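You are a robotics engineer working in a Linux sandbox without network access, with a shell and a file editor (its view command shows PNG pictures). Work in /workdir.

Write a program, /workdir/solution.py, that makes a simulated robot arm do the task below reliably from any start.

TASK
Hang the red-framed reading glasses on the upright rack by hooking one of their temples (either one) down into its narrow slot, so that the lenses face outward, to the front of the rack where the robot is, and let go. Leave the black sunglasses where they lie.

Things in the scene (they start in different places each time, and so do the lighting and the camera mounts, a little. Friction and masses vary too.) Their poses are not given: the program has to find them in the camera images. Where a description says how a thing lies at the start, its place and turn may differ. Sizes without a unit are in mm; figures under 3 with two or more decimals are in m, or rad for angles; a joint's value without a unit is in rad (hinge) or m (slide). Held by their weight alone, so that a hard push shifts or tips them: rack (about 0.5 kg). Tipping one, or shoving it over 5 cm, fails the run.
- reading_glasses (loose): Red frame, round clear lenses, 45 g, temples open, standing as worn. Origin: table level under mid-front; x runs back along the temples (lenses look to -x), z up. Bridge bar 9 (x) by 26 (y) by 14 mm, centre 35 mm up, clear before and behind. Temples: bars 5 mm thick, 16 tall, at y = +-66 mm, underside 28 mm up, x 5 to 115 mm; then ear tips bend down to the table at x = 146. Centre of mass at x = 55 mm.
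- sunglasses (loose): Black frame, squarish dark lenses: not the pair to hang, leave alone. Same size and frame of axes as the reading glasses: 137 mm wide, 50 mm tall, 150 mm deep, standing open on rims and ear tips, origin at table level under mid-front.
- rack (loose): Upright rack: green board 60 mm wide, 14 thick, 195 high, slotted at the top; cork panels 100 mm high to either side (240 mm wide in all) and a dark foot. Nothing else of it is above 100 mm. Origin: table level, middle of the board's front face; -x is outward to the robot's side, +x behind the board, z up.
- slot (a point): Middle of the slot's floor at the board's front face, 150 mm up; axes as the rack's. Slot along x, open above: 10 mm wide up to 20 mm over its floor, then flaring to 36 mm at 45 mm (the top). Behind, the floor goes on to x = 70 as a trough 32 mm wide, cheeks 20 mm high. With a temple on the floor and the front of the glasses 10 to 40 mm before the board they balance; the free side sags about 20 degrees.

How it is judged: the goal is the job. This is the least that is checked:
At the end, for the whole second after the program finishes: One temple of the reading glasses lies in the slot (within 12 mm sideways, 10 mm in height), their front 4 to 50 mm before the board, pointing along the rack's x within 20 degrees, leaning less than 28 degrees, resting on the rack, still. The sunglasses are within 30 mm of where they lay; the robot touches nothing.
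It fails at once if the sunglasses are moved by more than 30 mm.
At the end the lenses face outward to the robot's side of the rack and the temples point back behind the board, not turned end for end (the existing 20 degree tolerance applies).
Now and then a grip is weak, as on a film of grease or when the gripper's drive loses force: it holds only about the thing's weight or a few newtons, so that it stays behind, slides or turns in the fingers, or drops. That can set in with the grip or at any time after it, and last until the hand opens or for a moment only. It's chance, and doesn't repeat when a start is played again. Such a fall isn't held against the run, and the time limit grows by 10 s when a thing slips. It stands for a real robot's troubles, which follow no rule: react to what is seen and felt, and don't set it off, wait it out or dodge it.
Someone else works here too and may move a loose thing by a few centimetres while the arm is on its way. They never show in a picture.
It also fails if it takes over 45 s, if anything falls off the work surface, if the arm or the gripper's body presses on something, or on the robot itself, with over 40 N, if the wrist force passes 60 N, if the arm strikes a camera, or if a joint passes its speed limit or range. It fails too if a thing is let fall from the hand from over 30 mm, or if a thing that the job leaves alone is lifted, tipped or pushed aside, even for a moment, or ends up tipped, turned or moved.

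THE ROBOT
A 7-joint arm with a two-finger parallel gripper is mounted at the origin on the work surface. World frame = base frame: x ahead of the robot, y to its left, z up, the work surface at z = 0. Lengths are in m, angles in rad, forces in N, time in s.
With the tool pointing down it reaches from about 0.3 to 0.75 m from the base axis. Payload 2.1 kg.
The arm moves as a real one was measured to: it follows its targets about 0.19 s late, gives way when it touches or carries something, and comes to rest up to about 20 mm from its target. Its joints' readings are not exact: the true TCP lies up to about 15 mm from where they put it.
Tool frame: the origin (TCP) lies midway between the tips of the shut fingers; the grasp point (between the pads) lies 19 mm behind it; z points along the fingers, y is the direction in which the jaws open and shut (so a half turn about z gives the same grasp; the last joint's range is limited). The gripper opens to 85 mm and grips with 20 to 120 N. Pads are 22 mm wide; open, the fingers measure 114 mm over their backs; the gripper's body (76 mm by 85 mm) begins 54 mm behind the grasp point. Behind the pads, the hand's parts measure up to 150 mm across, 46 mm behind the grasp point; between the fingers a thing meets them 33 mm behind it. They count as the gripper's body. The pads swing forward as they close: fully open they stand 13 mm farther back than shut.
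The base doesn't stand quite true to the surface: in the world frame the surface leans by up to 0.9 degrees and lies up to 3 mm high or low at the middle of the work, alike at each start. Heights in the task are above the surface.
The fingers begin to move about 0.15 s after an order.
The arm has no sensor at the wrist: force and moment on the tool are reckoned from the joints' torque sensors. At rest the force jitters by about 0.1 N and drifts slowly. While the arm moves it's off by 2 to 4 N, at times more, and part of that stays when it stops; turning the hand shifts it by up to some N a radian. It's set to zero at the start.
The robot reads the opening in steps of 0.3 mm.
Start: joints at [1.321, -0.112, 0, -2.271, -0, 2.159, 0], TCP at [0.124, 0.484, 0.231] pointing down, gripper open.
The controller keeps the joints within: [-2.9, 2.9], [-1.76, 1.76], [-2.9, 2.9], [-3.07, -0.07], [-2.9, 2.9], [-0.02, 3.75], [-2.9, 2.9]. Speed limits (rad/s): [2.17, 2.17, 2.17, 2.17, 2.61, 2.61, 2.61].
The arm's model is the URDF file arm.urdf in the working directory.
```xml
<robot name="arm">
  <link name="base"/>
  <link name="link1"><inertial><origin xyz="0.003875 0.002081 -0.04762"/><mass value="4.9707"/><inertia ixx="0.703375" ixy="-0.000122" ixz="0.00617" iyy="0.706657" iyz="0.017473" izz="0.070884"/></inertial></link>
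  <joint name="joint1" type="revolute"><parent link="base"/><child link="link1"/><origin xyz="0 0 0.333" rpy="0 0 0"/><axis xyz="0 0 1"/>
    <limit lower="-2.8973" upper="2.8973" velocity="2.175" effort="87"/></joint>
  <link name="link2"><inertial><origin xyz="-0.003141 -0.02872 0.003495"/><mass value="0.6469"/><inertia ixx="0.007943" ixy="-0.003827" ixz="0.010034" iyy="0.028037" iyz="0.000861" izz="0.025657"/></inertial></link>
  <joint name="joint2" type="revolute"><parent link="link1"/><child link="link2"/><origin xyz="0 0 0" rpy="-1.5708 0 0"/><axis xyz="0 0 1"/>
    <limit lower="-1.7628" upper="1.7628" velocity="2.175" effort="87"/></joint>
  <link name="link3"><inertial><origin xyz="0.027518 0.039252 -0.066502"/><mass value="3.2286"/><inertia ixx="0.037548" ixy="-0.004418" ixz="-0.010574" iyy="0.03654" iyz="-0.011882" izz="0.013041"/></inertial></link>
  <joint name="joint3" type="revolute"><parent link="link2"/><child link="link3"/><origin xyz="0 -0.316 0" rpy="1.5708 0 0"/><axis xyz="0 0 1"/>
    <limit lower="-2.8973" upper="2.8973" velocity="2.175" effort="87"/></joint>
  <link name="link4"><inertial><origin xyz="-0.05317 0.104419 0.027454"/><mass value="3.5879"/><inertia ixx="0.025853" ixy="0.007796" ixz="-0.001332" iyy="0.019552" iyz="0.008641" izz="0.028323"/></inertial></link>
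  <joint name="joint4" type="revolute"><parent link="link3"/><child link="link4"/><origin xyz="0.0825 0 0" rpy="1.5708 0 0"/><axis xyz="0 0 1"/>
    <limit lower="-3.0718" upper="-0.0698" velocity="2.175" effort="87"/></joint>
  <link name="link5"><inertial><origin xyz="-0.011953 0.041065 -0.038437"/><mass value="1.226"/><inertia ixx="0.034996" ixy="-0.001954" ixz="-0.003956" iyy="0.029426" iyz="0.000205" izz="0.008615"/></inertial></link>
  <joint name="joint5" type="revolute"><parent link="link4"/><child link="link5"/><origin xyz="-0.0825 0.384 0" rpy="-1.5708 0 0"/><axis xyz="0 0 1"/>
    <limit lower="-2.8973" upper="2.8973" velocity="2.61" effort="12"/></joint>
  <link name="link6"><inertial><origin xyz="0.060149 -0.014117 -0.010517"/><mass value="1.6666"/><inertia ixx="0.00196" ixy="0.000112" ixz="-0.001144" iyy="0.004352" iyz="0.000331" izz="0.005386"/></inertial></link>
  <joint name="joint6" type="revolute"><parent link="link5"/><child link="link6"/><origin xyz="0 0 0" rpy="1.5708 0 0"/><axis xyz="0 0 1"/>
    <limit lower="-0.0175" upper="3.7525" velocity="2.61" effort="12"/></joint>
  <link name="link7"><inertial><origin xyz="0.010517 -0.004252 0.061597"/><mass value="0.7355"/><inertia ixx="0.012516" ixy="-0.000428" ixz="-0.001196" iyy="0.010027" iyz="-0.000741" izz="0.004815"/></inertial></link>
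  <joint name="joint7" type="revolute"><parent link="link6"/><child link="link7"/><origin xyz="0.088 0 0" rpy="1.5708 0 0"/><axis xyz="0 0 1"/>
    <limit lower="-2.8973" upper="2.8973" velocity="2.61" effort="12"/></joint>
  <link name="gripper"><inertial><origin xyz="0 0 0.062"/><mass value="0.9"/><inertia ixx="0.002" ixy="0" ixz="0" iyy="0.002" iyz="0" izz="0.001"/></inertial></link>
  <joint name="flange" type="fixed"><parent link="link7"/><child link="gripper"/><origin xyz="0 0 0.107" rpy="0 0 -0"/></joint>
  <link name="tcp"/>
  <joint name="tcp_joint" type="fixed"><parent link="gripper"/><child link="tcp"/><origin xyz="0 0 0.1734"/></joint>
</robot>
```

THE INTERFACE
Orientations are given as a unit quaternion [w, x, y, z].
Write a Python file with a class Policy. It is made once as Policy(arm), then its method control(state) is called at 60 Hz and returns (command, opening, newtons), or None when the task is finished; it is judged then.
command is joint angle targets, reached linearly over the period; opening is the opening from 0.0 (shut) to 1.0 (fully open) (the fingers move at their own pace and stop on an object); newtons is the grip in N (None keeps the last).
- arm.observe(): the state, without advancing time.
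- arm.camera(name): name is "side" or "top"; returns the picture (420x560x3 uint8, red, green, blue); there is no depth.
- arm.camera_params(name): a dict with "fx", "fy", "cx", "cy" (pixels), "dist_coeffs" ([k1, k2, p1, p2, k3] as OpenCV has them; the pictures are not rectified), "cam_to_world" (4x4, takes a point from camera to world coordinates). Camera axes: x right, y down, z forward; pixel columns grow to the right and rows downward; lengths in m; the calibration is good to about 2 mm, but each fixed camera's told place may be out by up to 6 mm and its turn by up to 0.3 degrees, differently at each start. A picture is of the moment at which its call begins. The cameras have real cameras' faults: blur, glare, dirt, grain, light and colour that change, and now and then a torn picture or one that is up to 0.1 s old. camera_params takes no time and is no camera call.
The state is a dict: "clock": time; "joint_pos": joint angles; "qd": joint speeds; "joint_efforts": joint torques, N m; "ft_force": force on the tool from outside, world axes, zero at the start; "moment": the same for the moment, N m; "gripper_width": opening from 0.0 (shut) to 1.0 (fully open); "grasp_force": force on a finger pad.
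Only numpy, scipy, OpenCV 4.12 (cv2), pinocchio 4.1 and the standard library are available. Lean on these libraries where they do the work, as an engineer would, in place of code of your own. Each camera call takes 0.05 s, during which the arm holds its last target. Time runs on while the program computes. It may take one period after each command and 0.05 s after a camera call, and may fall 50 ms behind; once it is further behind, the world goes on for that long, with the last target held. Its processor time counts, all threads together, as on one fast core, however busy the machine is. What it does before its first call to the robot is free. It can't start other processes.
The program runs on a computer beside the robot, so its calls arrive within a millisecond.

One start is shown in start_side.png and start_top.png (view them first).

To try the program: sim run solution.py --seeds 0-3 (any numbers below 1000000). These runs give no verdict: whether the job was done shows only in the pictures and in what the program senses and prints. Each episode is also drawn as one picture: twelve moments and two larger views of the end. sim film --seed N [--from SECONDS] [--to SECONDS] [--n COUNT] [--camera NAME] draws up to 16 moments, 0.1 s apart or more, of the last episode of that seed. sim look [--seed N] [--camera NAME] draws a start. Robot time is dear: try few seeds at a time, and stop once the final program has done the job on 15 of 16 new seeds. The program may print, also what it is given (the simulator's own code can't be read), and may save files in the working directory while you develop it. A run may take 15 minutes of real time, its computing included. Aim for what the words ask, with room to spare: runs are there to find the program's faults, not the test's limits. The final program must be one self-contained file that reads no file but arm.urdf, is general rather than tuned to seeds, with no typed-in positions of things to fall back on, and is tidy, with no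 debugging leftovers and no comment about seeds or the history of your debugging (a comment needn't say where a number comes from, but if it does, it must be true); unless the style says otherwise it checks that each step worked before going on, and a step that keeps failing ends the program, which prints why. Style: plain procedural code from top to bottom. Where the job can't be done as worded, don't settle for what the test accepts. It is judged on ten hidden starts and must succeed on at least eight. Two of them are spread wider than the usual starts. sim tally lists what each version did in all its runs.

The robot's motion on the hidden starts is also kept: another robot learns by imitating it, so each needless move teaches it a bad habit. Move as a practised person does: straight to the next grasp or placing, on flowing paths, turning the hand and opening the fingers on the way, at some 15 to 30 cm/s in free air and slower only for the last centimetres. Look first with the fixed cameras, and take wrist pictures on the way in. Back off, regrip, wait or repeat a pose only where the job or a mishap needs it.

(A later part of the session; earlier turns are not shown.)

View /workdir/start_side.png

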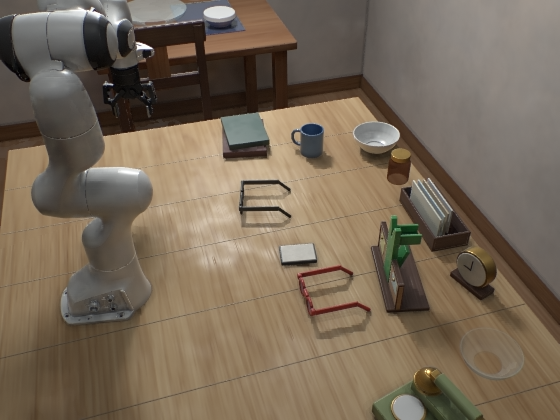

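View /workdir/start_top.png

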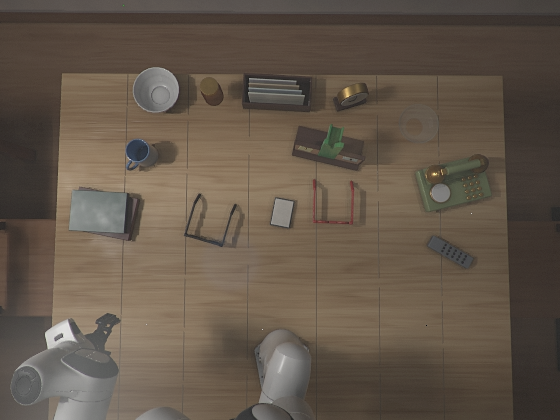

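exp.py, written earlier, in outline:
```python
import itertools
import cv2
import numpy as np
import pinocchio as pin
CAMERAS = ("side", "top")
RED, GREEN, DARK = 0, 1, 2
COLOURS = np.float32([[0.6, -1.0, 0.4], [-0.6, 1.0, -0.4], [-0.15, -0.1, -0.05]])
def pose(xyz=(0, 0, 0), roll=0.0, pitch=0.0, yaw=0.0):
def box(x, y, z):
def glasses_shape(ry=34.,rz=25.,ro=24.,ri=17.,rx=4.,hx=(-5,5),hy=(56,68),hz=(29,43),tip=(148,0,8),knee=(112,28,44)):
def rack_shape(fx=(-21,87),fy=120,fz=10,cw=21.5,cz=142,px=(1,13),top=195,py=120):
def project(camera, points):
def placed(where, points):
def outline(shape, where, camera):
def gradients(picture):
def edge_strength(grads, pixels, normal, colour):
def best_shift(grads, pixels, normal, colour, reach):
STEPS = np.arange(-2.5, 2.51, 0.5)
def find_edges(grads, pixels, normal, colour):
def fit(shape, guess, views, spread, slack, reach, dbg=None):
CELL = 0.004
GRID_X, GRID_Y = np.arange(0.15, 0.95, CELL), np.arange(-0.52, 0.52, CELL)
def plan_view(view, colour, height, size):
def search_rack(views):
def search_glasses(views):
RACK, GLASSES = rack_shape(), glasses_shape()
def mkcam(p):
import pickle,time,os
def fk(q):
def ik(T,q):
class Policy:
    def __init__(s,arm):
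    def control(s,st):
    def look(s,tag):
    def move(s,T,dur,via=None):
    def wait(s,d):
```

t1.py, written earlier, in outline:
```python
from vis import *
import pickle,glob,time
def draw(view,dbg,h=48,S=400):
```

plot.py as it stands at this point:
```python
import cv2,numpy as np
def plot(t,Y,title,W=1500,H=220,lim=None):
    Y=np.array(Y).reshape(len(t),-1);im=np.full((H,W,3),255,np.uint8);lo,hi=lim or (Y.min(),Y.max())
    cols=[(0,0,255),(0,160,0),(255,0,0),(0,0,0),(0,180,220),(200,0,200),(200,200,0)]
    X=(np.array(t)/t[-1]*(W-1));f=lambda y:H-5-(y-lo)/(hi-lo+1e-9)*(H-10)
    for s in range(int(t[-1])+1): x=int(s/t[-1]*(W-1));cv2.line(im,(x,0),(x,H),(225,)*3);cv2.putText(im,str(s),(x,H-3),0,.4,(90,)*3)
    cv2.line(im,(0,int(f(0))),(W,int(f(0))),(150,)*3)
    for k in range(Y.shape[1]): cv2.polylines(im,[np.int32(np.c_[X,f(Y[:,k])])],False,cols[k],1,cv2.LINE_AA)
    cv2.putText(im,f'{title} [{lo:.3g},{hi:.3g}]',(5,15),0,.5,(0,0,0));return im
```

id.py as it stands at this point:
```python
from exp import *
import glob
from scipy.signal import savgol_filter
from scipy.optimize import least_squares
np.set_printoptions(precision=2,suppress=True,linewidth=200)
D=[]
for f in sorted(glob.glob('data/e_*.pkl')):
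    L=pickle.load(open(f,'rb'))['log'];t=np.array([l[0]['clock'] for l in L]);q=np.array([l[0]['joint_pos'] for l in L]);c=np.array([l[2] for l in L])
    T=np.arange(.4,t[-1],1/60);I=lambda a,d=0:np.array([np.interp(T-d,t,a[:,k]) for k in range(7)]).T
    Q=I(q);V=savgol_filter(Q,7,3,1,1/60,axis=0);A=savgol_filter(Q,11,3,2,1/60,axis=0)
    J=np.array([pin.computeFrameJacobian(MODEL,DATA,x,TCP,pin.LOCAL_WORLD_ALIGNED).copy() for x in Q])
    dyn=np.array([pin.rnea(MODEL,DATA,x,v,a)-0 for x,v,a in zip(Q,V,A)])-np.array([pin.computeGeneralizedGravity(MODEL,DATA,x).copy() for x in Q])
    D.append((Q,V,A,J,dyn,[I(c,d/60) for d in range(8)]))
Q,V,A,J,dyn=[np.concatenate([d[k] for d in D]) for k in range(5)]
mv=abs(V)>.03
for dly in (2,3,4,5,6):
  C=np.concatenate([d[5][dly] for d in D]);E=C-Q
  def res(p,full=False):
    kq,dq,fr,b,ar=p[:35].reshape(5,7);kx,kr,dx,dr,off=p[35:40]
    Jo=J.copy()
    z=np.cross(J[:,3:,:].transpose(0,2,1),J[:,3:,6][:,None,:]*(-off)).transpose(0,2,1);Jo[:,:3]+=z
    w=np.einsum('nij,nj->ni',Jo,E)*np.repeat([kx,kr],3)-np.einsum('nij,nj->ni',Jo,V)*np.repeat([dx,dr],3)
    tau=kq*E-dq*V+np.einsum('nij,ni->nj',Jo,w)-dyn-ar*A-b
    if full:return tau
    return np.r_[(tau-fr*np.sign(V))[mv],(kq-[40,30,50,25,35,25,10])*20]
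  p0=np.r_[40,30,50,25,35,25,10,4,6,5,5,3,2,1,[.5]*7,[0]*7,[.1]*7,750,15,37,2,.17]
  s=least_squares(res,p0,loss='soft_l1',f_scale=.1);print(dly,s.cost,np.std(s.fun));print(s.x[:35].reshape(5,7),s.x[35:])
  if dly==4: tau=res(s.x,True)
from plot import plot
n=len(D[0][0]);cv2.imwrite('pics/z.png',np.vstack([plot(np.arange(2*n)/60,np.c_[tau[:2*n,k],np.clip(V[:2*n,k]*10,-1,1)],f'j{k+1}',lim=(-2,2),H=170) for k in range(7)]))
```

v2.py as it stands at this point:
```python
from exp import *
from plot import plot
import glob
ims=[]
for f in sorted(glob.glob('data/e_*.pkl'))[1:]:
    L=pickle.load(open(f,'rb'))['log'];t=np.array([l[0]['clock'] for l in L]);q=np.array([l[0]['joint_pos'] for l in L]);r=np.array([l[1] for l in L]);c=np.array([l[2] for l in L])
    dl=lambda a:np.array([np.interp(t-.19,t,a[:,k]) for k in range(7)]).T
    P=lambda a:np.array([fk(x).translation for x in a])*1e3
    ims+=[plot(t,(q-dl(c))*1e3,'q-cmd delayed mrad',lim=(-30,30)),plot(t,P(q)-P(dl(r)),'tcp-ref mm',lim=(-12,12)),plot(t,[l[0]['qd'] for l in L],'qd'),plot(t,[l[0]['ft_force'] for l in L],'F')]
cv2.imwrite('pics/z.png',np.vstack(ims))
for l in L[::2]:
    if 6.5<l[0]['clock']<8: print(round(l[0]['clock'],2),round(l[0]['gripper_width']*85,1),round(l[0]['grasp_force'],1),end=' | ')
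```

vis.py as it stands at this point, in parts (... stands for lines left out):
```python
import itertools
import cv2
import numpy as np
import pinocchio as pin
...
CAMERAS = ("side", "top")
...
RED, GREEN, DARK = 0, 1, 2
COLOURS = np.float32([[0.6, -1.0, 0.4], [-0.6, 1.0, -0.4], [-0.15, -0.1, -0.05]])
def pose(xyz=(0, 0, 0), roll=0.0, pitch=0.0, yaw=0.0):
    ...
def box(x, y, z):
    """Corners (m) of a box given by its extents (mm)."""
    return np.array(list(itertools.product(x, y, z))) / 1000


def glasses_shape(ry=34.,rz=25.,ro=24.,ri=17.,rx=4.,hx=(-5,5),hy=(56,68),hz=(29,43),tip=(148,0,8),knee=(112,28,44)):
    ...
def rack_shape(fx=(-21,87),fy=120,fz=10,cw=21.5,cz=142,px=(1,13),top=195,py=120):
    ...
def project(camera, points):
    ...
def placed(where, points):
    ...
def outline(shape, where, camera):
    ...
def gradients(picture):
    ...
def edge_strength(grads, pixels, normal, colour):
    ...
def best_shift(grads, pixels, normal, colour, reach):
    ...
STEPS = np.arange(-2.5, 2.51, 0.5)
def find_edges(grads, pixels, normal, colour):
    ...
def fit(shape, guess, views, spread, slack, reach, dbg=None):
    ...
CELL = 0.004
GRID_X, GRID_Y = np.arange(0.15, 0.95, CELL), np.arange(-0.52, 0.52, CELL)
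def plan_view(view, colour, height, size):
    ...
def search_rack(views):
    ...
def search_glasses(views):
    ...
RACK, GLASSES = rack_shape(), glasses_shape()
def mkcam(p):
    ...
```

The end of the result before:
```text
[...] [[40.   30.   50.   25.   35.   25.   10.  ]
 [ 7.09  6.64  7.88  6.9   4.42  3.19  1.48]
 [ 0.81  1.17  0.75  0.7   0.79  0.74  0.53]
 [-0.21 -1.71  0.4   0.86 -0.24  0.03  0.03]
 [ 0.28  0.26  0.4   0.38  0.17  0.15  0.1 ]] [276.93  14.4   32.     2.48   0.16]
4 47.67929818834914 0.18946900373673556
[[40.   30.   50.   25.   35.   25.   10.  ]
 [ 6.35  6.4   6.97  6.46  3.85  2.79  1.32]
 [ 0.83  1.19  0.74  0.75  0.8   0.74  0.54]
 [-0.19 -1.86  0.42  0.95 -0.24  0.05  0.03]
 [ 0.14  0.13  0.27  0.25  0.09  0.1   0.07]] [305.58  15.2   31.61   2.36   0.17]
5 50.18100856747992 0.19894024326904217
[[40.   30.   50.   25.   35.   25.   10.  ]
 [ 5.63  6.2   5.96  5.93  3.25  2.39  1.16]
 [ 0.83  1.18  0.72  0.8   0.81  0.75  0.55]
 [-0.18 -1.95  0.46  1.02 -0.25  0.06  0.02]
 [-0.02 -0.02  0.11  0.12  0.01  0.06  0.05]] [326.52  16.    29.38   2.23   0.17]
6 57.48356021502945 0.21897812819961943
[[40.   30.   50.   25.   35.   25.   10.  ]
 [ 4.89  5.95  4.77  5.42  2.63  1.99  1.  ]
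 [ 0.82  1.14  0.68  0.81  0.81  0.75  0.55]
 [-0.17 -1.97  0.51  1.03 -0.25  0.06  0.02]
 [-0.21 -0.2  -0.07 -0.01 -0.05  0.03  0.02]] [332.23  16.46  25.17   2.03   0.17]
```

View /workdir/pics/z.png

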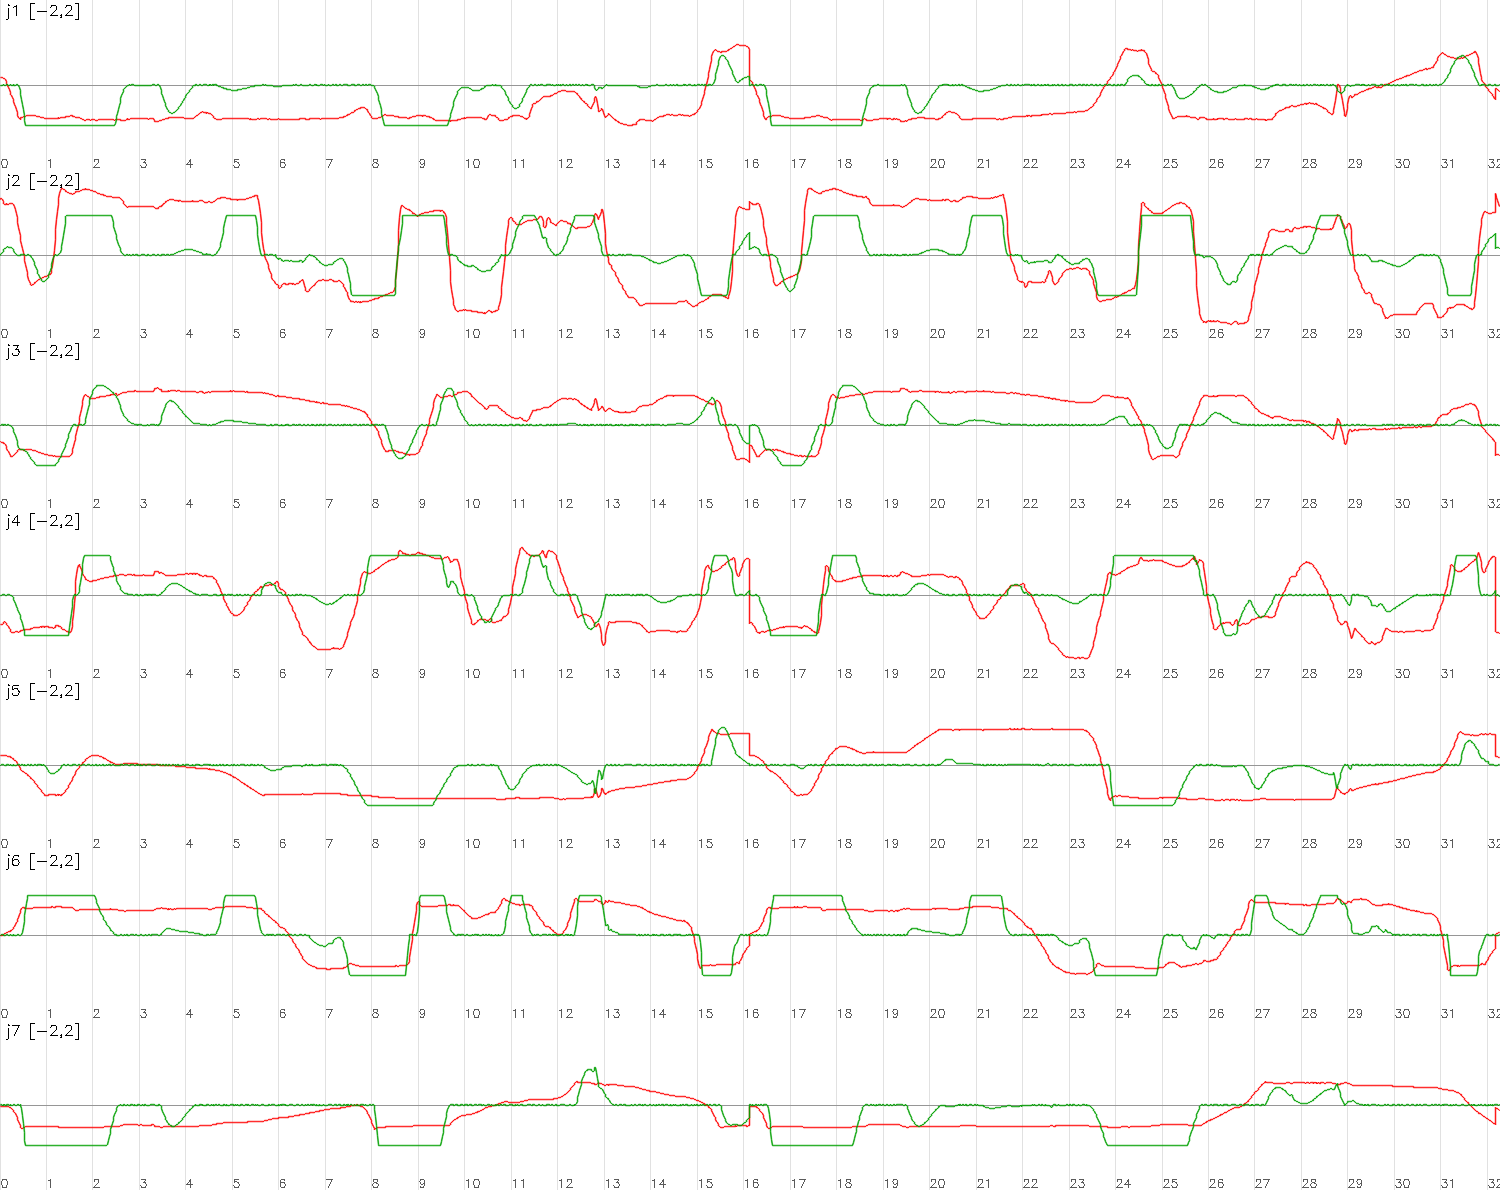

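```bash
cd /workdir; python3 - <<'E'
s=open('id.py').read()
s=s.replace("mv=abs","GV=np.array([pin.computeGeneralizedGravity(MODEL,DATA,x).copy() for x in Q])\nmv=abs")
s=s.replace("-ar*A-b\n","-ar*A-b-p[40:47]*GV-p[47]*J[:,2,:]\n").replace("37,2,.17]","37,2,.17,[0]*8]").replace("*20]","*20,p[40:47]*10,p[47]*.1]").replace("(2,3,4,5,6)","(3,4,5)").replace("precision=2","precision=3")
open('id.py','w').write(s)
E
python3 id.py
```

```bash
cd /workdir; cat > h1.py <<'E'
from exp import *
import glob
from t1 import draw,pr
np.set_printoptions(precision=1,suppress=True,linewidth=200)
def cyl(r,z):
    a=np.linspace(0,2*np.pi,12,endpoint=False)
    return np.array([[r*np.cos(t),r*np.sin(t),h] for t in a for h in z])/1000
def hand_shape(r=38.,bz=(-170,-95),fy=(25,36),fx=10.,fz=(-42,-4),k1=(60,-58),k2=(67,-100),kx=14.,k0=(27,-45),k3=(38,-112)):
    parts=[(DARK,cyl(r,bz)),(None,cyl(44,(-260,-172))),(None,box((-20,20),(-42,42),(-115,-75)))]
    for s in(-1,1):
        parts.append((DARK,box((-fx,fx),(s*fy[0],s*fy[1]),fz)))
        parts.append((DARK,np.vstack([box((-kx,kx),[s*y],[z]) for y,z in (k0,k1,k2,k3,(10,-85))])))
    return parts
S=[]
for f in sorted(glob.glob('data/e_*.pkl')):
    d=pickle.load(open(f,'rb'));cam=mkcam(d['p']['side']);cam['pose']=pin.SE3(d['cams'][0])
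    for tag,st,im in d['pics']:
        if tag in('hover','down'): S.append([[dict(camera=cam,picture=im[0],grads=gradients(im[0]))],fk(st['joint_pos']),None])
def score(shape):
    t=0
    for vs,_,T in S:
        v=vs[0];p,n,c=outline(shape,T,v['camera']); px=project(v['camera'],placed(T,p))[0]
        e=edge_strength(v['grads'],px[:,None],n,c)[:,0];t+=np.mean(np.sign(e)*np.sqrt(abs(e)))
    return t/len(S)
P=dict(r=38.,fy=(25,36),fx=10.,k1=(60,-58),k2=(67,-100),kx=14.,k0=(27,-45),k3=(38,-112))
for rnd in range(4):
    ims=[]
    for s in S:
        db=[];s[2],_,q,_=fit(hand_shape(**P),s[1],s[0],[.008]*3+[.005]*3,.0005,10,db);ims.append(draw(s[0][0],db[0],50,500))
        if rnd in(0,3):print((s[2].translation-s[1].translation)*1e3,np.ravel(q))
    if rnd==3:break
    for key in P:
        for i in range(np.size(P[key])):
            def w(dv):
                Q=dict(P); a=np.array(P[key],float).ravel(); a[i]+=dv; Q[key]=tuple(a) if len(a)>1 else a[0]; return Q
            ds=[-6,-4,-2,0,2,4,6] if rnd<2 else [-1,0,1]
            sc=[score(hand_shape(**w(x))) for x in ds]; P=w(ds[int(np.argmax(sc))])
    print({a:np.round(b,1).tolist() for a,b in P.items()},max(sc))
cv2.imwrite('pics/z2.png',np.vstack([np.hstack(ims[0::2]),np.hstack(ims[1::2])]))
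E
python3 h1.py
```

View /workdir/pics/z2.png

```text
3 33.78408864263325 0.1510214591063981
[[40.    29.999 50.    24.998 35.    24.999 10.   ]
 [ 6.996  6.629  8.162  6.713  4.439  3.219  1.486]
 [ 0.845  1.174  0.739  0.816  0.785  0.707  0.488]
 [-0.224 -0.172  0.389 -1.193 -0.164  0.623  0.031]
 [ 0.323  0.248  0.454  0.412  0.197  0.147  0.101]] [290.441  12.187  34.413   2.076   0.168  -0.      0.011  -0.023   0.054  -0.002  -0.329  -0.      2.164]
4 24.07069738867696 0.12869767316864789
[[40.    29.999 50.    24.999 35.    24.999 10.   ]
 [ 6.245  6.495  7.199  6.253  3.86   2.823  1.329]
 [ 0.875  1.196  0.741  0.87   0.8    0.708  0.501]
 [-0.204 -0.031  0.41  -1.388 -0.144  0.89   0.031]
 [ 0.192  0.148  0.313  0.281  0.126  0.095  0.072]] [326.732  13.034  34.801   2.006   0.173   0.      0.006  -0.034   0.051  -0.     -0.463  -0.      3.004]
5 18.916923430251806 0.12325265479961692
[[40.    30.    50.    25.    35.    25.    10.   ]
 [ 5.499  6.387  6.182  5.765  3.255  2.408  1.166]
 [ 0.904  1.206  0.737  0.93   0.814  0.712  0.514]
 [-0.179  0.112  0.436 -1.655 -0.126  1.149  0.03 ]
 [ 0.05   0.043  0.157  0.149  0.061  0.051  0.045]] [362.683  13.949  33.989   1.936   0.177  -0.      0.001  -0.018   0.051   0.001  -0.594  -0.      3.828]
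```

```text
[-2.   1.9  3. ] [13.4  0.4]
[-1.   1.9  0.3] [12.2  0.4]
[-4.9  2.   0.3] [13.7  0.4]
[-4.5  2.5 -1.5] [11.9  0.4]
[-5.4  9.1 -2.8] [8.  0.4]
[-5.6  9.1 -3.2] [9.1 0.4]
{'r': 36.0, 'fy': [25.0, 38.0], 'fx': 8.0, 'k1': [58.0, -54.0], 'k2': [67.0, -100.0], 'kx': 12.0, 'k0': [29.0, -41.0], 'k3': [34.0, -106.0]} 3.3813488
{'r': 36.0, 'fy': [27.0, 38.0], 'fx': 6.0, 'k1': [58.0, -52.0], 'k2': [67.0, -94.0], 'kx': 10.0, 'k0': [29.0, -39.0], 'k3': [32.0, -104.0]} 3.5152054
{'r': 37.0, 'fy': [27.0, 39.0], 'fx': 6.0, 'k1': [57.0, -51.0], 'k2': [66.0, -93.0], 'kx': 10.0, 'k0': [29.0, -40.0], 'k3': [31.0, -104.0]} 3.551673
[-2.   1.5  1.9] [18.4  0.6]
[-1.4  1.9  0.7] [16.6  0.6]
[-5.4  0.8  1.6] [18.   0.6]
[-5.5  0.7  1.1] [17.   0.5]
[-6.6  3.1  2. ] [7.4 0.4]
[-7.1  3.8  1.7] [8.1 0.4]
```

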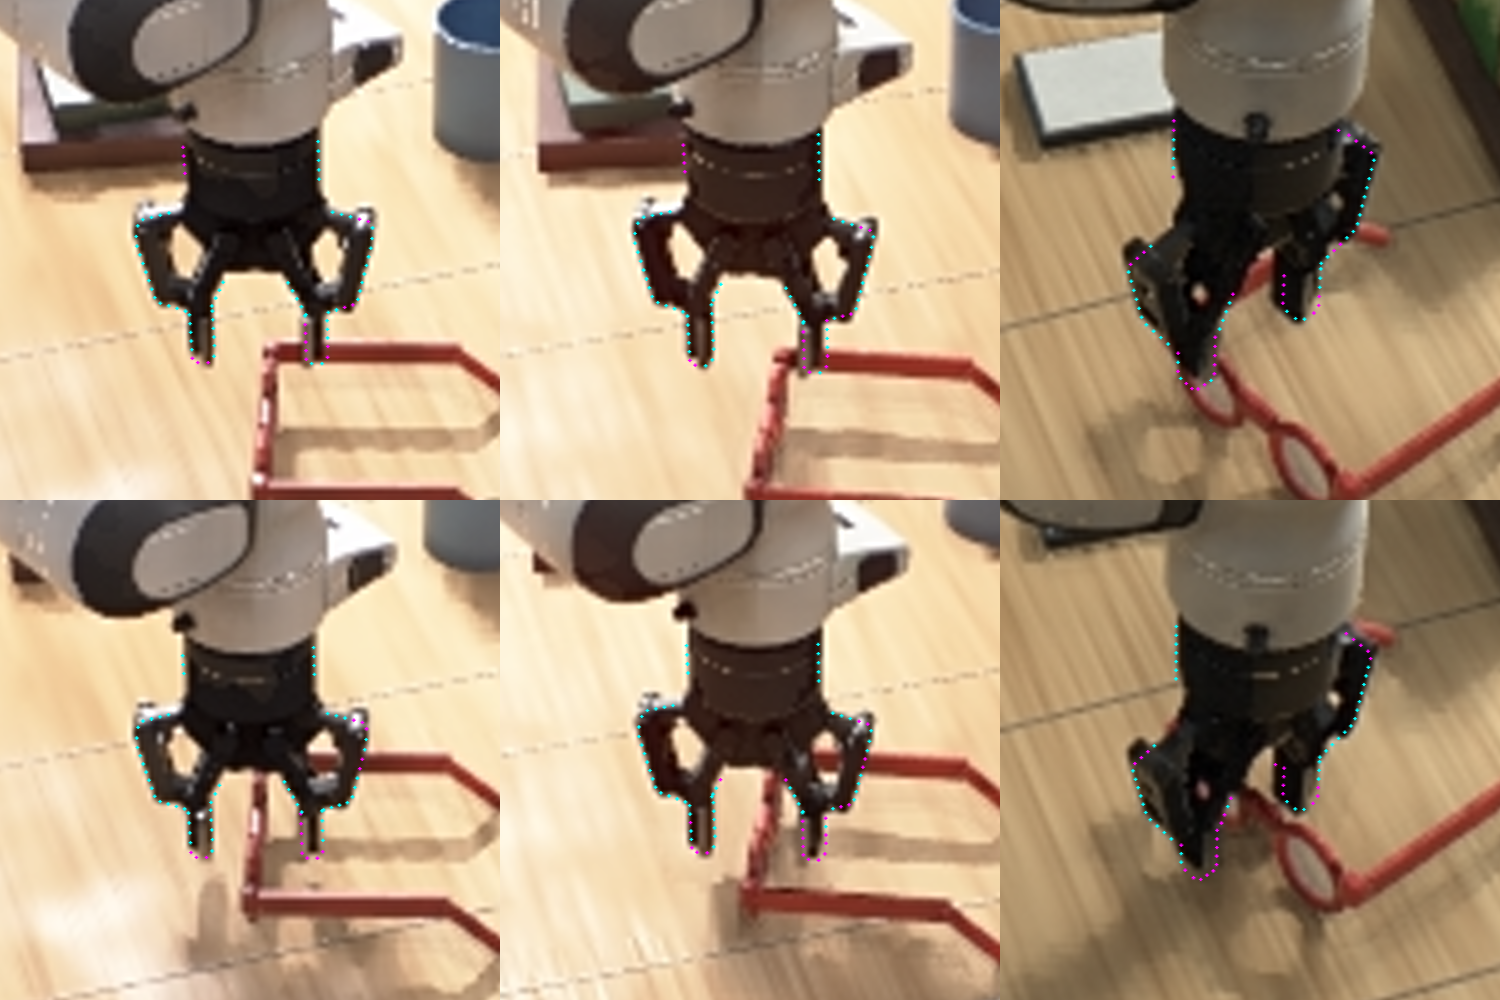

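```bash
cd /workdir; sed -i 's/p\[40:47\]\*10,/p[40:47]*1000,/; s/(3,4,5)/(5,)/; s/if dly==4/if dly==5/' id.py; python3 id.py
cat > solution.py <<'E'
"""Hang the red reading glasses by one temple in the slot of the rack.

The glasses are gripped by the bridge from above and lowered into the slot, already leaning the way they will hang.
Glasses, rack and hand are found by fitting their outlines to the pictures of the two fixed cameras. Only their
places relative to each other are used, so the errors of the cameras and of the joint readings drop out.

The steps of the job are generators: each `yield` lets one control period pass.
"""
import itertools
from types import SimpleNamespace

import cv2
import numpy as np
import pinocchio as pin
from scipy.spatial.transform import Rotation

cv2.setNumThreads(1)


class Mishap(Exception):
    """A step did not work; the text says why."""


# ---------------------------------------------------------------------------------------------------- shapes

def pose(xyz=(0, 0, 0), roll=0.0, pitch=0.0, yaw=0.0):
    return pin.SE3(pin.rpy.rpyToMatrix(roll, pitch, yaw), np.array(xyz, float))


def placed(where, points):
    return points @ where.rotation.T + where.translation


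def angle_between(a, b):
    return np.linalg.norm(pin.log3(a.rotation @ b.rotation.T))


def box(x, y, z):
    """Corners (m) of a box given by its extents (mm)."""
    return np.array(list(itertools.product(x, y, z))) / 1000


def cylinder(radius, z):
    return np.vstack([box([radius * np.cos(a)], [radius * np.sin(a)], z) for a in np.arange(12) * np.pi / 6])


# A shape is a list of convex parts: (colour, corners). A COVER part only hides the edges of other parts.
COVER, RED, GREEN, DARK = -1, 0, 1, 2
COLOUR_WEIGHTS = np.float32([[0.6, -1.0, 0.4], [-0.6, 1.0, -0.4], [-0.15, -0.1, -0.05]])


def glasses_shape():
    parts = [(RED, box((-4.5, 4.5), (-13, 13), (28, 42)))]
    for s in (-1, 1):
        across = (s * 63.5, s * 68.5)
        parts.append((RED, box((-5, 5), (s * 56, s * 68), (29, 43))))
        parts.append((RED, box((5, 115), across, (28, 44))))
        parts.append((RED, np.vstack([box([112], across, (28, 44)), box([148], across, (0, 8))])))
        rim = [np.vstack([box((-4, 4), [s * 34 + r * np.cos(a)], [25 + r * np.sin(a)]) for r in (17, 24)])
               for a in np.linspace(0, 2 * np.pi, 11)]
        parts += [(RED, np.vstack(pair)) for pair in zip(rim, rim[1:])]
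    return parts


def rack_shape():
    parts = [(DARK, box((-21, 87), (-120, 120), (0, 10))),
             (GREEN, box((0, 14), (-30, 30), (100, 150))),
             (GREEN, box((14, 70), (-21.5, 21.5), (142, 150))),
             (COVER, box((0, 14), (-120, 120), (10, 100))),
             (COVER, np.vstack([box((14, 22), (-16, 16), [40]), box((14, 50), (-16, 16), (95, 115))]))]
    for s in (-1, 1):
        parts.append((GREEN, box((14, 70), (s * 16, s * 21.5), (150, 170))))
        parts.append((GREEN, np.vstack([box((0, 14), (s * 5, s * 30), (150, 170)),
                                        box((0, 14), (s * 18, s * 30), [195])])))
    return parts


def hand_shape():
    """The gripper at the opening READY, in the tool frame."""
    parts = [(DARK, cylinder(37, (-170, -95))),
             (COVER, cylinder(44, (-260, -172))),
             (COVER, box((-20, 20), (-42, 42), (-115, -75)))]
    for s in (-1, 1):
        linkage = ((29, -42), (57, -52), (66, -95), (32, -106), (10, -85))
        parts.append((DARK, box((-8, 8), (s * 26, s * 38), (-42, -4))))
        parts.append((DARK, np.vstack([box((-12, 12), [s * y], [z]) for y, z in linkage])))
    return parts


GLASSES, RACK, HAND = glasses_shape(), rack_shape(), hand_shape()
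GLASSES_CORNERS = np.vstack([corners for _, corners in GLASSES])
GLASSES_SPINE = np.vstack([box(range(0, 120, 14), (-66, 66), [36]), box([128], (-66, 66), [22]),
                           box([143], (-66, 66), [8]), box([0], (-55, -14, 14, 55), [30]),
                           box([0], (-34, 34), (5, 45)), box([0], [0], [35])])

# ------------------------------------------------------------------------------------------------------- arm

MODEL = pin.buildModelFromUrdf("arm.urdf")
DATA = MODEL.createData()
TCP, FLANGE = MODEL.getFrameId("tcp"), MODEL.getFrameId("gripper")
LOWEST, HIGHEST = MODEL.lowerPositionLimit + 0.06, MODEL.upperPositionLimit - 0.06

# The arm's response, fitted to recorded motions: springs and dampers at the joints and at the flange, dry friction,
# a standing load, and a dead time.
JOINT_STIFFNESS = np.diag([40.0, 30, 50, 25, 35, 25, 10])
JOINT_DAMPING = np.diag([5.5, 6.4, 6.2, 5.8, 3.3, 2.4, 1.2])
FLANGE_STIFFNESS = np.diag([360.0] * 3 + [14.0] * 3)
FLANGE_DAMPING = np.diag([34.0] * 3 + [2.0] * 3)
FRICTION = np.array([0.9, 1.2, 0.74, 0.9, 0.8, 0.72, 0.51])
TORQUE_BIAS = np.array([-0.18, 0.1, 0.44, -0.6, -0.13, -0.3, 0.03])
EXTRA_WEIGHT = 3.8
DEAD_TIME = 0.08

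SPEED = 0.28        # m/s in free air
TURN_SPEED = 1.1    # rad/s of the hand
GRIP = 40           # N
READY = 0.6         # opening before the grip
LET_GO = 0.45       # opening that frees the glasses


def hand_pose(q):
    pin.framesForwardKinematics(MODEL, DATA, q)
    return DATA.oMf[TCP].copy()


def solve_joints(target, q, rounds=2):
    """Joint angles near q for a pose of the hand, keeping the upper arm and the forearm untwisted."""
    untwist = np.diag([0, 0, 4e-4, 0, 5e-5, 0, 0])
    for _ in range(rounds):
        at = hand_pose(q)
        error = np.concatenate([target.translation - at.translation, pin.log3(target.rotation @ at.rotation.T)])
        jacobian = pin.computeFrameJacobian(MODEL, DATA, q, TCP, pin.LOCAL_WORLD_ALIGNED)
        step = np.linalg.solve(jacobian.T @ jacobian + untwist + 1e-4 * np.eye(7), jacobian.T @ error - untwist @ q)
        q = np.clip(q + np.clip(step, -0.3, 0.3), LOWEST, HIGHEST)
    return q


def last_joint(hand):
    """About where the last joint stands when the hand, pointing down, has this pose."""
    angle = np.arctan2(*hand.translation[1::-1]) - np.arctan2(*hand.rotation[1::-1, 0])
    return (angle + np.pi) % (2 * np.pi) - np.pi


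def progress(stroke, time):
    """Share of a stroke done: it speeds up smoothly, runs evenly and slows down smoothly."""
    ramp = min(0.6, stroke.duration / 2)
    share = 0.0
    for sign, since in ((1, time - stroke.start), (-1, time - stroke.start - stroke.duration + ramp)):
        u = min(max(since / ramp, 0.0), 1.0)
        share += sign * (ramp * (u ** 3 - u ** 4 / 2) + max(since - ramp, 0.0))
    return share / (stroke.duration - ramp)


def planned(robot, time):
    """The hand's planned pose. Strokes add up, so those that overlap in time make one flowing path."""
    rotation, position = robot.origin.rotation, robot.origin.translation
    for stroke in robot.strokes:
        share = progress(stroke, time)
        rotation = pin.exp3(share * stroke.turn) @ rotation
        position = position + share * stroke.shift + 4 * share * (1 - share) * stroke.bow
    return pin.SE3(rotation, position)


def move(robot, goal, start=None, speed=SPEED, least=0.5):
    """Add a stroke that takes the plan on to a goal, and return the time at which it ends."""
    start = robot.time if start is None else max(start, robot.time)
    before = robot.goal
    shift = goal.translation - before.translation
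    turn = pin.log3(goal.rotation @ before.rotation.T)
    swing = np.arctan2(*goal.translation[1::-1]) - np.arctan2(*before.translation[1::-1])
    if abs(last_joint(before) + swing - turn[2] - last_joint(goal)) > np.pi:
        turn *= 1 - 2 * np.pi / np.linalg.norm(turn)
    middle = (before.translation + shift / 2) * (1, 1, 0)
    clear = min(0.36, np.hypot(*before.translation[:2]), np.hypot(*goal.translation[:2]))
    bow = middle * max(clear / np.linalg.norm(middle) - 1, 0)
    even = max(np.linalg.norm(shift) / speed, np.linalg.norm(turn) / TURN_SPEED, abs(swing - turn[2]) / 1.5)
    duration = max(even + min(even, 0.6), least)
    robot.strokes.append(SimpleNamespace(start=start, duration=duration, shift=shift, turn=turn, bow=bow))
    robot.goal = goal
    return start + duration


def joint_command(robot):
    """Joint targets that keep the arm on the plan in spite of its lag, softness and friction."""
    state = robot.state
    robot.time += robot.pace * min(state["clock"] - robot.clock, 0.1)
    robot.clock = state["clock"]
    while robot.strokes and robot.strokes[0].start + robot.strokes[0].duration < robot.time - DEAD_TIME:
        done = robot.strokes.pop(0)
        robot.origin = pin.SE3(pin.exp3(done.turn) @ robot.origin.rotation, robot.origin.translation + done.shift)
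    due, now, soon = (solve_joints(planned(robot, robot.time + k * DEAD_TIME * robot.pace), robot.joints)
                      for k in (-1, 0, 1))
    robot.joints = now
    speed, acceleration = (soon - due) / (2 * DEAD_TIME), (soon - 2 * now + due) / DEAD_TIME ** 2
    error = np.clip(due - state["joint_pos"], -0.03, 0.03)
    jacobian = pin.computeFrameJacobian(MODEL, DATA, now, FLANGE, pin.LOCAL_WORLD_ALIGNED)
    torque = ((JOINT_DAMPING + jacobian.T @ FLANGE_DAMPING @ jacobian) @ speed
              + pin.crba(MODEL, DATA, now) @ acceleration
              + FRICTION * np.tanh((speed + 3 * error) / 0.025) + TORQUE_BIAS + EXTRA_WEIGHT * jacobian[2])
    lead = np.linalg.solve(JOINT_STIFFNESS + jacobian.T @ FLANGE_STIFFNESS @ jacobian, torque)
    return np.clip(now + robot.hold / 2 * speed + lead + 0.6 * error, LOWEST - 0.04, HIGHEST + 0.04)


def halt(robot, seconds=0.3):
    """Slow down along the path and drop the rest of the plan."""
    periods = max(round(seconds * 60), 1)
    for left in reversed(range(periods)):
        robot.pace = left / periods
        yield
    robot.origin = robot.goal = planned(robot, robot.time)
    robot.strokes, robot.pace = [], 1.0

E
cat > plant.py <<'E'
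import sys,re
from plot import plot
src=open('solution.py').read()
def run(subs,seed,show=False):
    s=src
    for a,b in subs: assert a in s,a; s=s.replace(a,b)
    G={};exec(s,G);globals().update(G)
    rng=np.random.default_rng(seed);q=np.array([1.321,-.106,0,-2.27,0,2.159,0]);v=np.zeros(7);h=hand_pose(q)
    r=SimpleNamespace(time=0,clock=0,pace=1,strokes=[],origin=h,goal=h,joints=q.copy(),hold=0)
    DOWN=pin.SE3(np.array([[0,1,0],[1,0,0],[0,0,-1.]]),np.zeros(3));P=lambda *a,**k:pose(*a,**k)*DOWN
    e=move(r,P((.45,-.2,.11),yaw=.3));e=move(r,P((.45,-.2,.065),yaw=.3),e-.45,.08);e=move(r,P((.455,-.196,.018),yaw=.3),e-.3,.1)
    e1=move(r,P((.455,-.196,.25),yaw=.3),e+.5);e=move(r,P((.65,.1,.25),roll=-.2),e1-1);e=move(r,P((.65,.1,.2),roll=-.2),e-.4,.1);e=move(r,P((.645,.103,.17),roll=-.2),e-.2,.06);e=move(r,P((.645,.102,.13),roll=-.2),e-.2,.06)
    fr=FRICTION*rng.uniform(.8,1.2,7);b=TORQUE_BIAS+rng.normal(0,.15,7);cm=[q.copy()]*6;L=[];D2=MODEL.createData()
    for k in range(int((e+1.5)*60)):
        r.state=dict(clock=k/60,joint_pos=q.copy());cm.append(joint_command(r));L.append((k/60,(hand_pose(q).translation-planned(r,r.time-.08).translation)*1e3,q-solve_joints(planned(r,r.time-.08),r.joints),v.copy(),cm[-1]-r.joints))
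        J=pin.computeFrameJacobian(MODEL,D2,q,FLANGE,pin.LOCAL_WORLD_ALIGNED);K=JOINT_STIFFNESS+J.T@FLANGE_STIFFNESS@J;D=JOINT_DAMPING+J.T@FLANGE_DAMPING@J
        M=pin.crba(MODEL,D2,q)+.08*np.eye(7)
        for j in range(8):
            c=cm[-7+1]+(cm[-5]-cm[-6])*j/8;dt=1/480
            tau=K@(c-q)-b-EXTRA_WEIGHT*J[2]
            v=np.linalg.solve(M+dt*(D+np.diag(fr/np.maximum(abs(v),.002))),M@v+dt*tau);q=q+dt*v
    t,E,Q,V,C=map(np.array,zip(*L))
    if show: cv2.imwrite('pics/z.png',np.vstack([plot(t,E,'err',lim=(-5,5)),plot(t,Q*1e3,'qerr'),plot(t,V,'qd'),plot(t,C,'cmd-ref')]))
    return np.abs(E).max(),np.abs(E[(t>e-1.3)]).max(),np.abs(Q[t>e-1.3]).max()*1e3,np.abs(V[-40:]).max()*1e3
for kp in(.3,.6,1.):
  for lam in(1.5,3,6):
    R=[run([('0.6 * error',f'{kp} * error'),('3 * error',f'{lam} * error')],s,kp==.6 and lam==3 and s==0) for s in range(3)];print(kp,lam,np.round(np.mean(R,0),2))
E
OMP_NUM_THREADS=1 python3 plant.py
```

View /workdir/pics/z.png

```text
5 21.08279265568531 0.10438516472796891
[[40.    30.    50.    25.    35.    25.    10.   ]
 [ 5.507  6.402  6.206  5.88   3.251  2.424  1.166]
 [ 0.901  1.203  0.74   0.882  0.817  0.705  0.519]
 [-0.177  0.204  0.435 -0.657 -0.122 -0.244  0.029]
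 [ 0.053  0.043  0.143  0.131  0.061  0.054  0.045]] [363.311  14.247  34.011   1.98    0.177  -0.     -0.     -0.      0.      0.     -0.     -0.      4.061]
Traceback (most recent call last):
  File "/workdir/plant.py", line 27, in <module>
    R=[run([('0.6 * error',f'{kp} * error'),('3 * error',f'{lam} * error')],s,kp==.6 and lam==3 and s==0) for s in range(3)];print(kp,lam,np.round(np.mean(R,0),2))
       ~~~^^^^^^^^^^^^^^^^^^^^^^^^^^^^^^^^^^^^^^^^^^^^^^^^^^^^^^^^^^^^^^^^^^^^^^^^^^^^^^^^^^^^^^^^^^^^^^^
  File "/workdir/plant.py", line 7, in run
    G={};exec(s,G);globals().update(G)
         ~~~~^^^^^
  File "<string>", line 201
    return np.clip(now + robot.hold / 2 * speed + lead + 0.1.5 * error, LOWEST - 0.04, HIGHEST + 0.04)
                   ^^^^^^^^^^^^^^^^^^^^^^^^^^^^^^^^^^^^^^^^^^^^^^^^^^^
SyntaxError: invalid syntax. Perhaps you forgot a comma?
```

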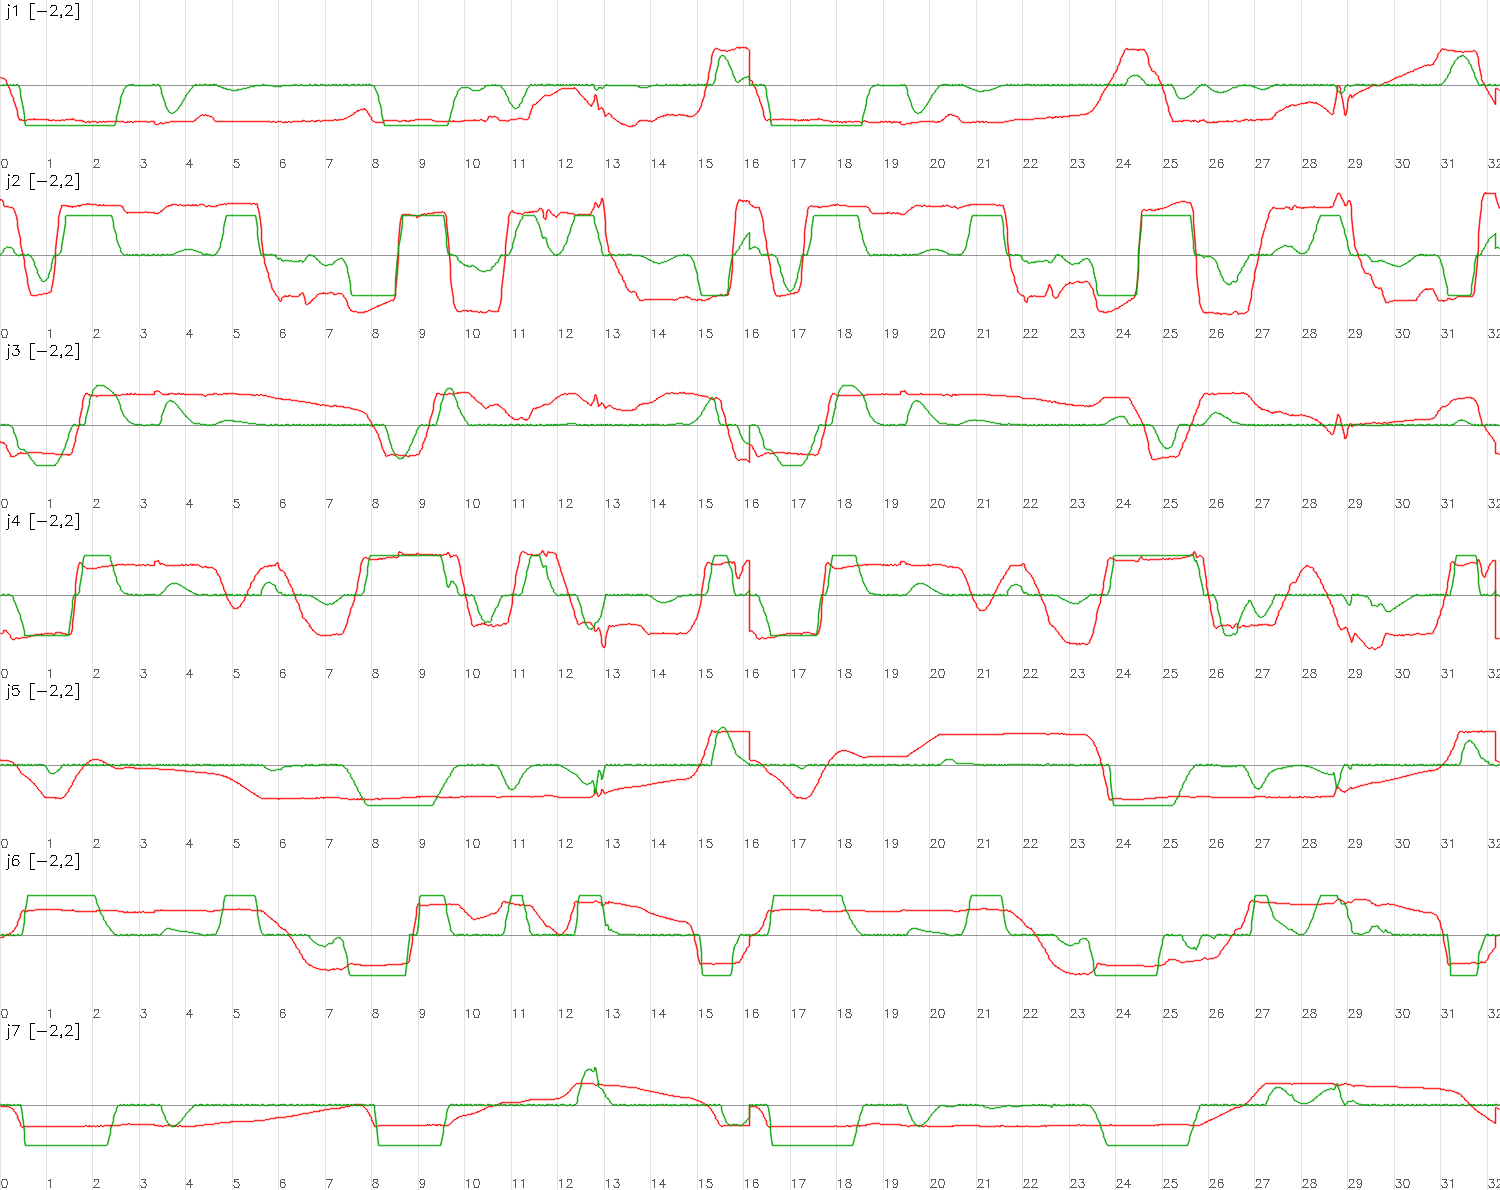

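```bash
cd /workdir; sed -i 's/^TORQUE_BIAS.*/TORQUE_BIAS = np.array([-0.18, 0.2, 0.44, -0.66, -0.12, -0.24, 0.03])/; s/^EXTRA_WEIGHT.*/EXTRA_WEIGHT = 4.06/' solution.py; sed -i "s/('3 \* error',f'{lam} \* error')/('speed + 3 * error',f'speed + {lam} * error')/" plant.py; OMP_NUM_THREADS=1 python3 plant.py
```

View /workdir/pics/z.png

```text
0.3 1.5 [2.66 2.13 7.42 1.25]
0.3 3 [2.61 1.95 6.26 1.36]
0.3 6 [2.53 1.74 5.34 1.12]
0.6 1.5 [2.35 1.89 6.68 1.29]
0.6 3 [2.33 1.74 5.52 1.22]
0.6 6 [2.27 1.58 4.82 0.97]
1.0 1.5 [2.1  1.68 6.04 1.27]
1.0 3 [2.08 1.61 4.94 1.04]
1.0 6 [2.02 1.55 4.28 0.76]
```

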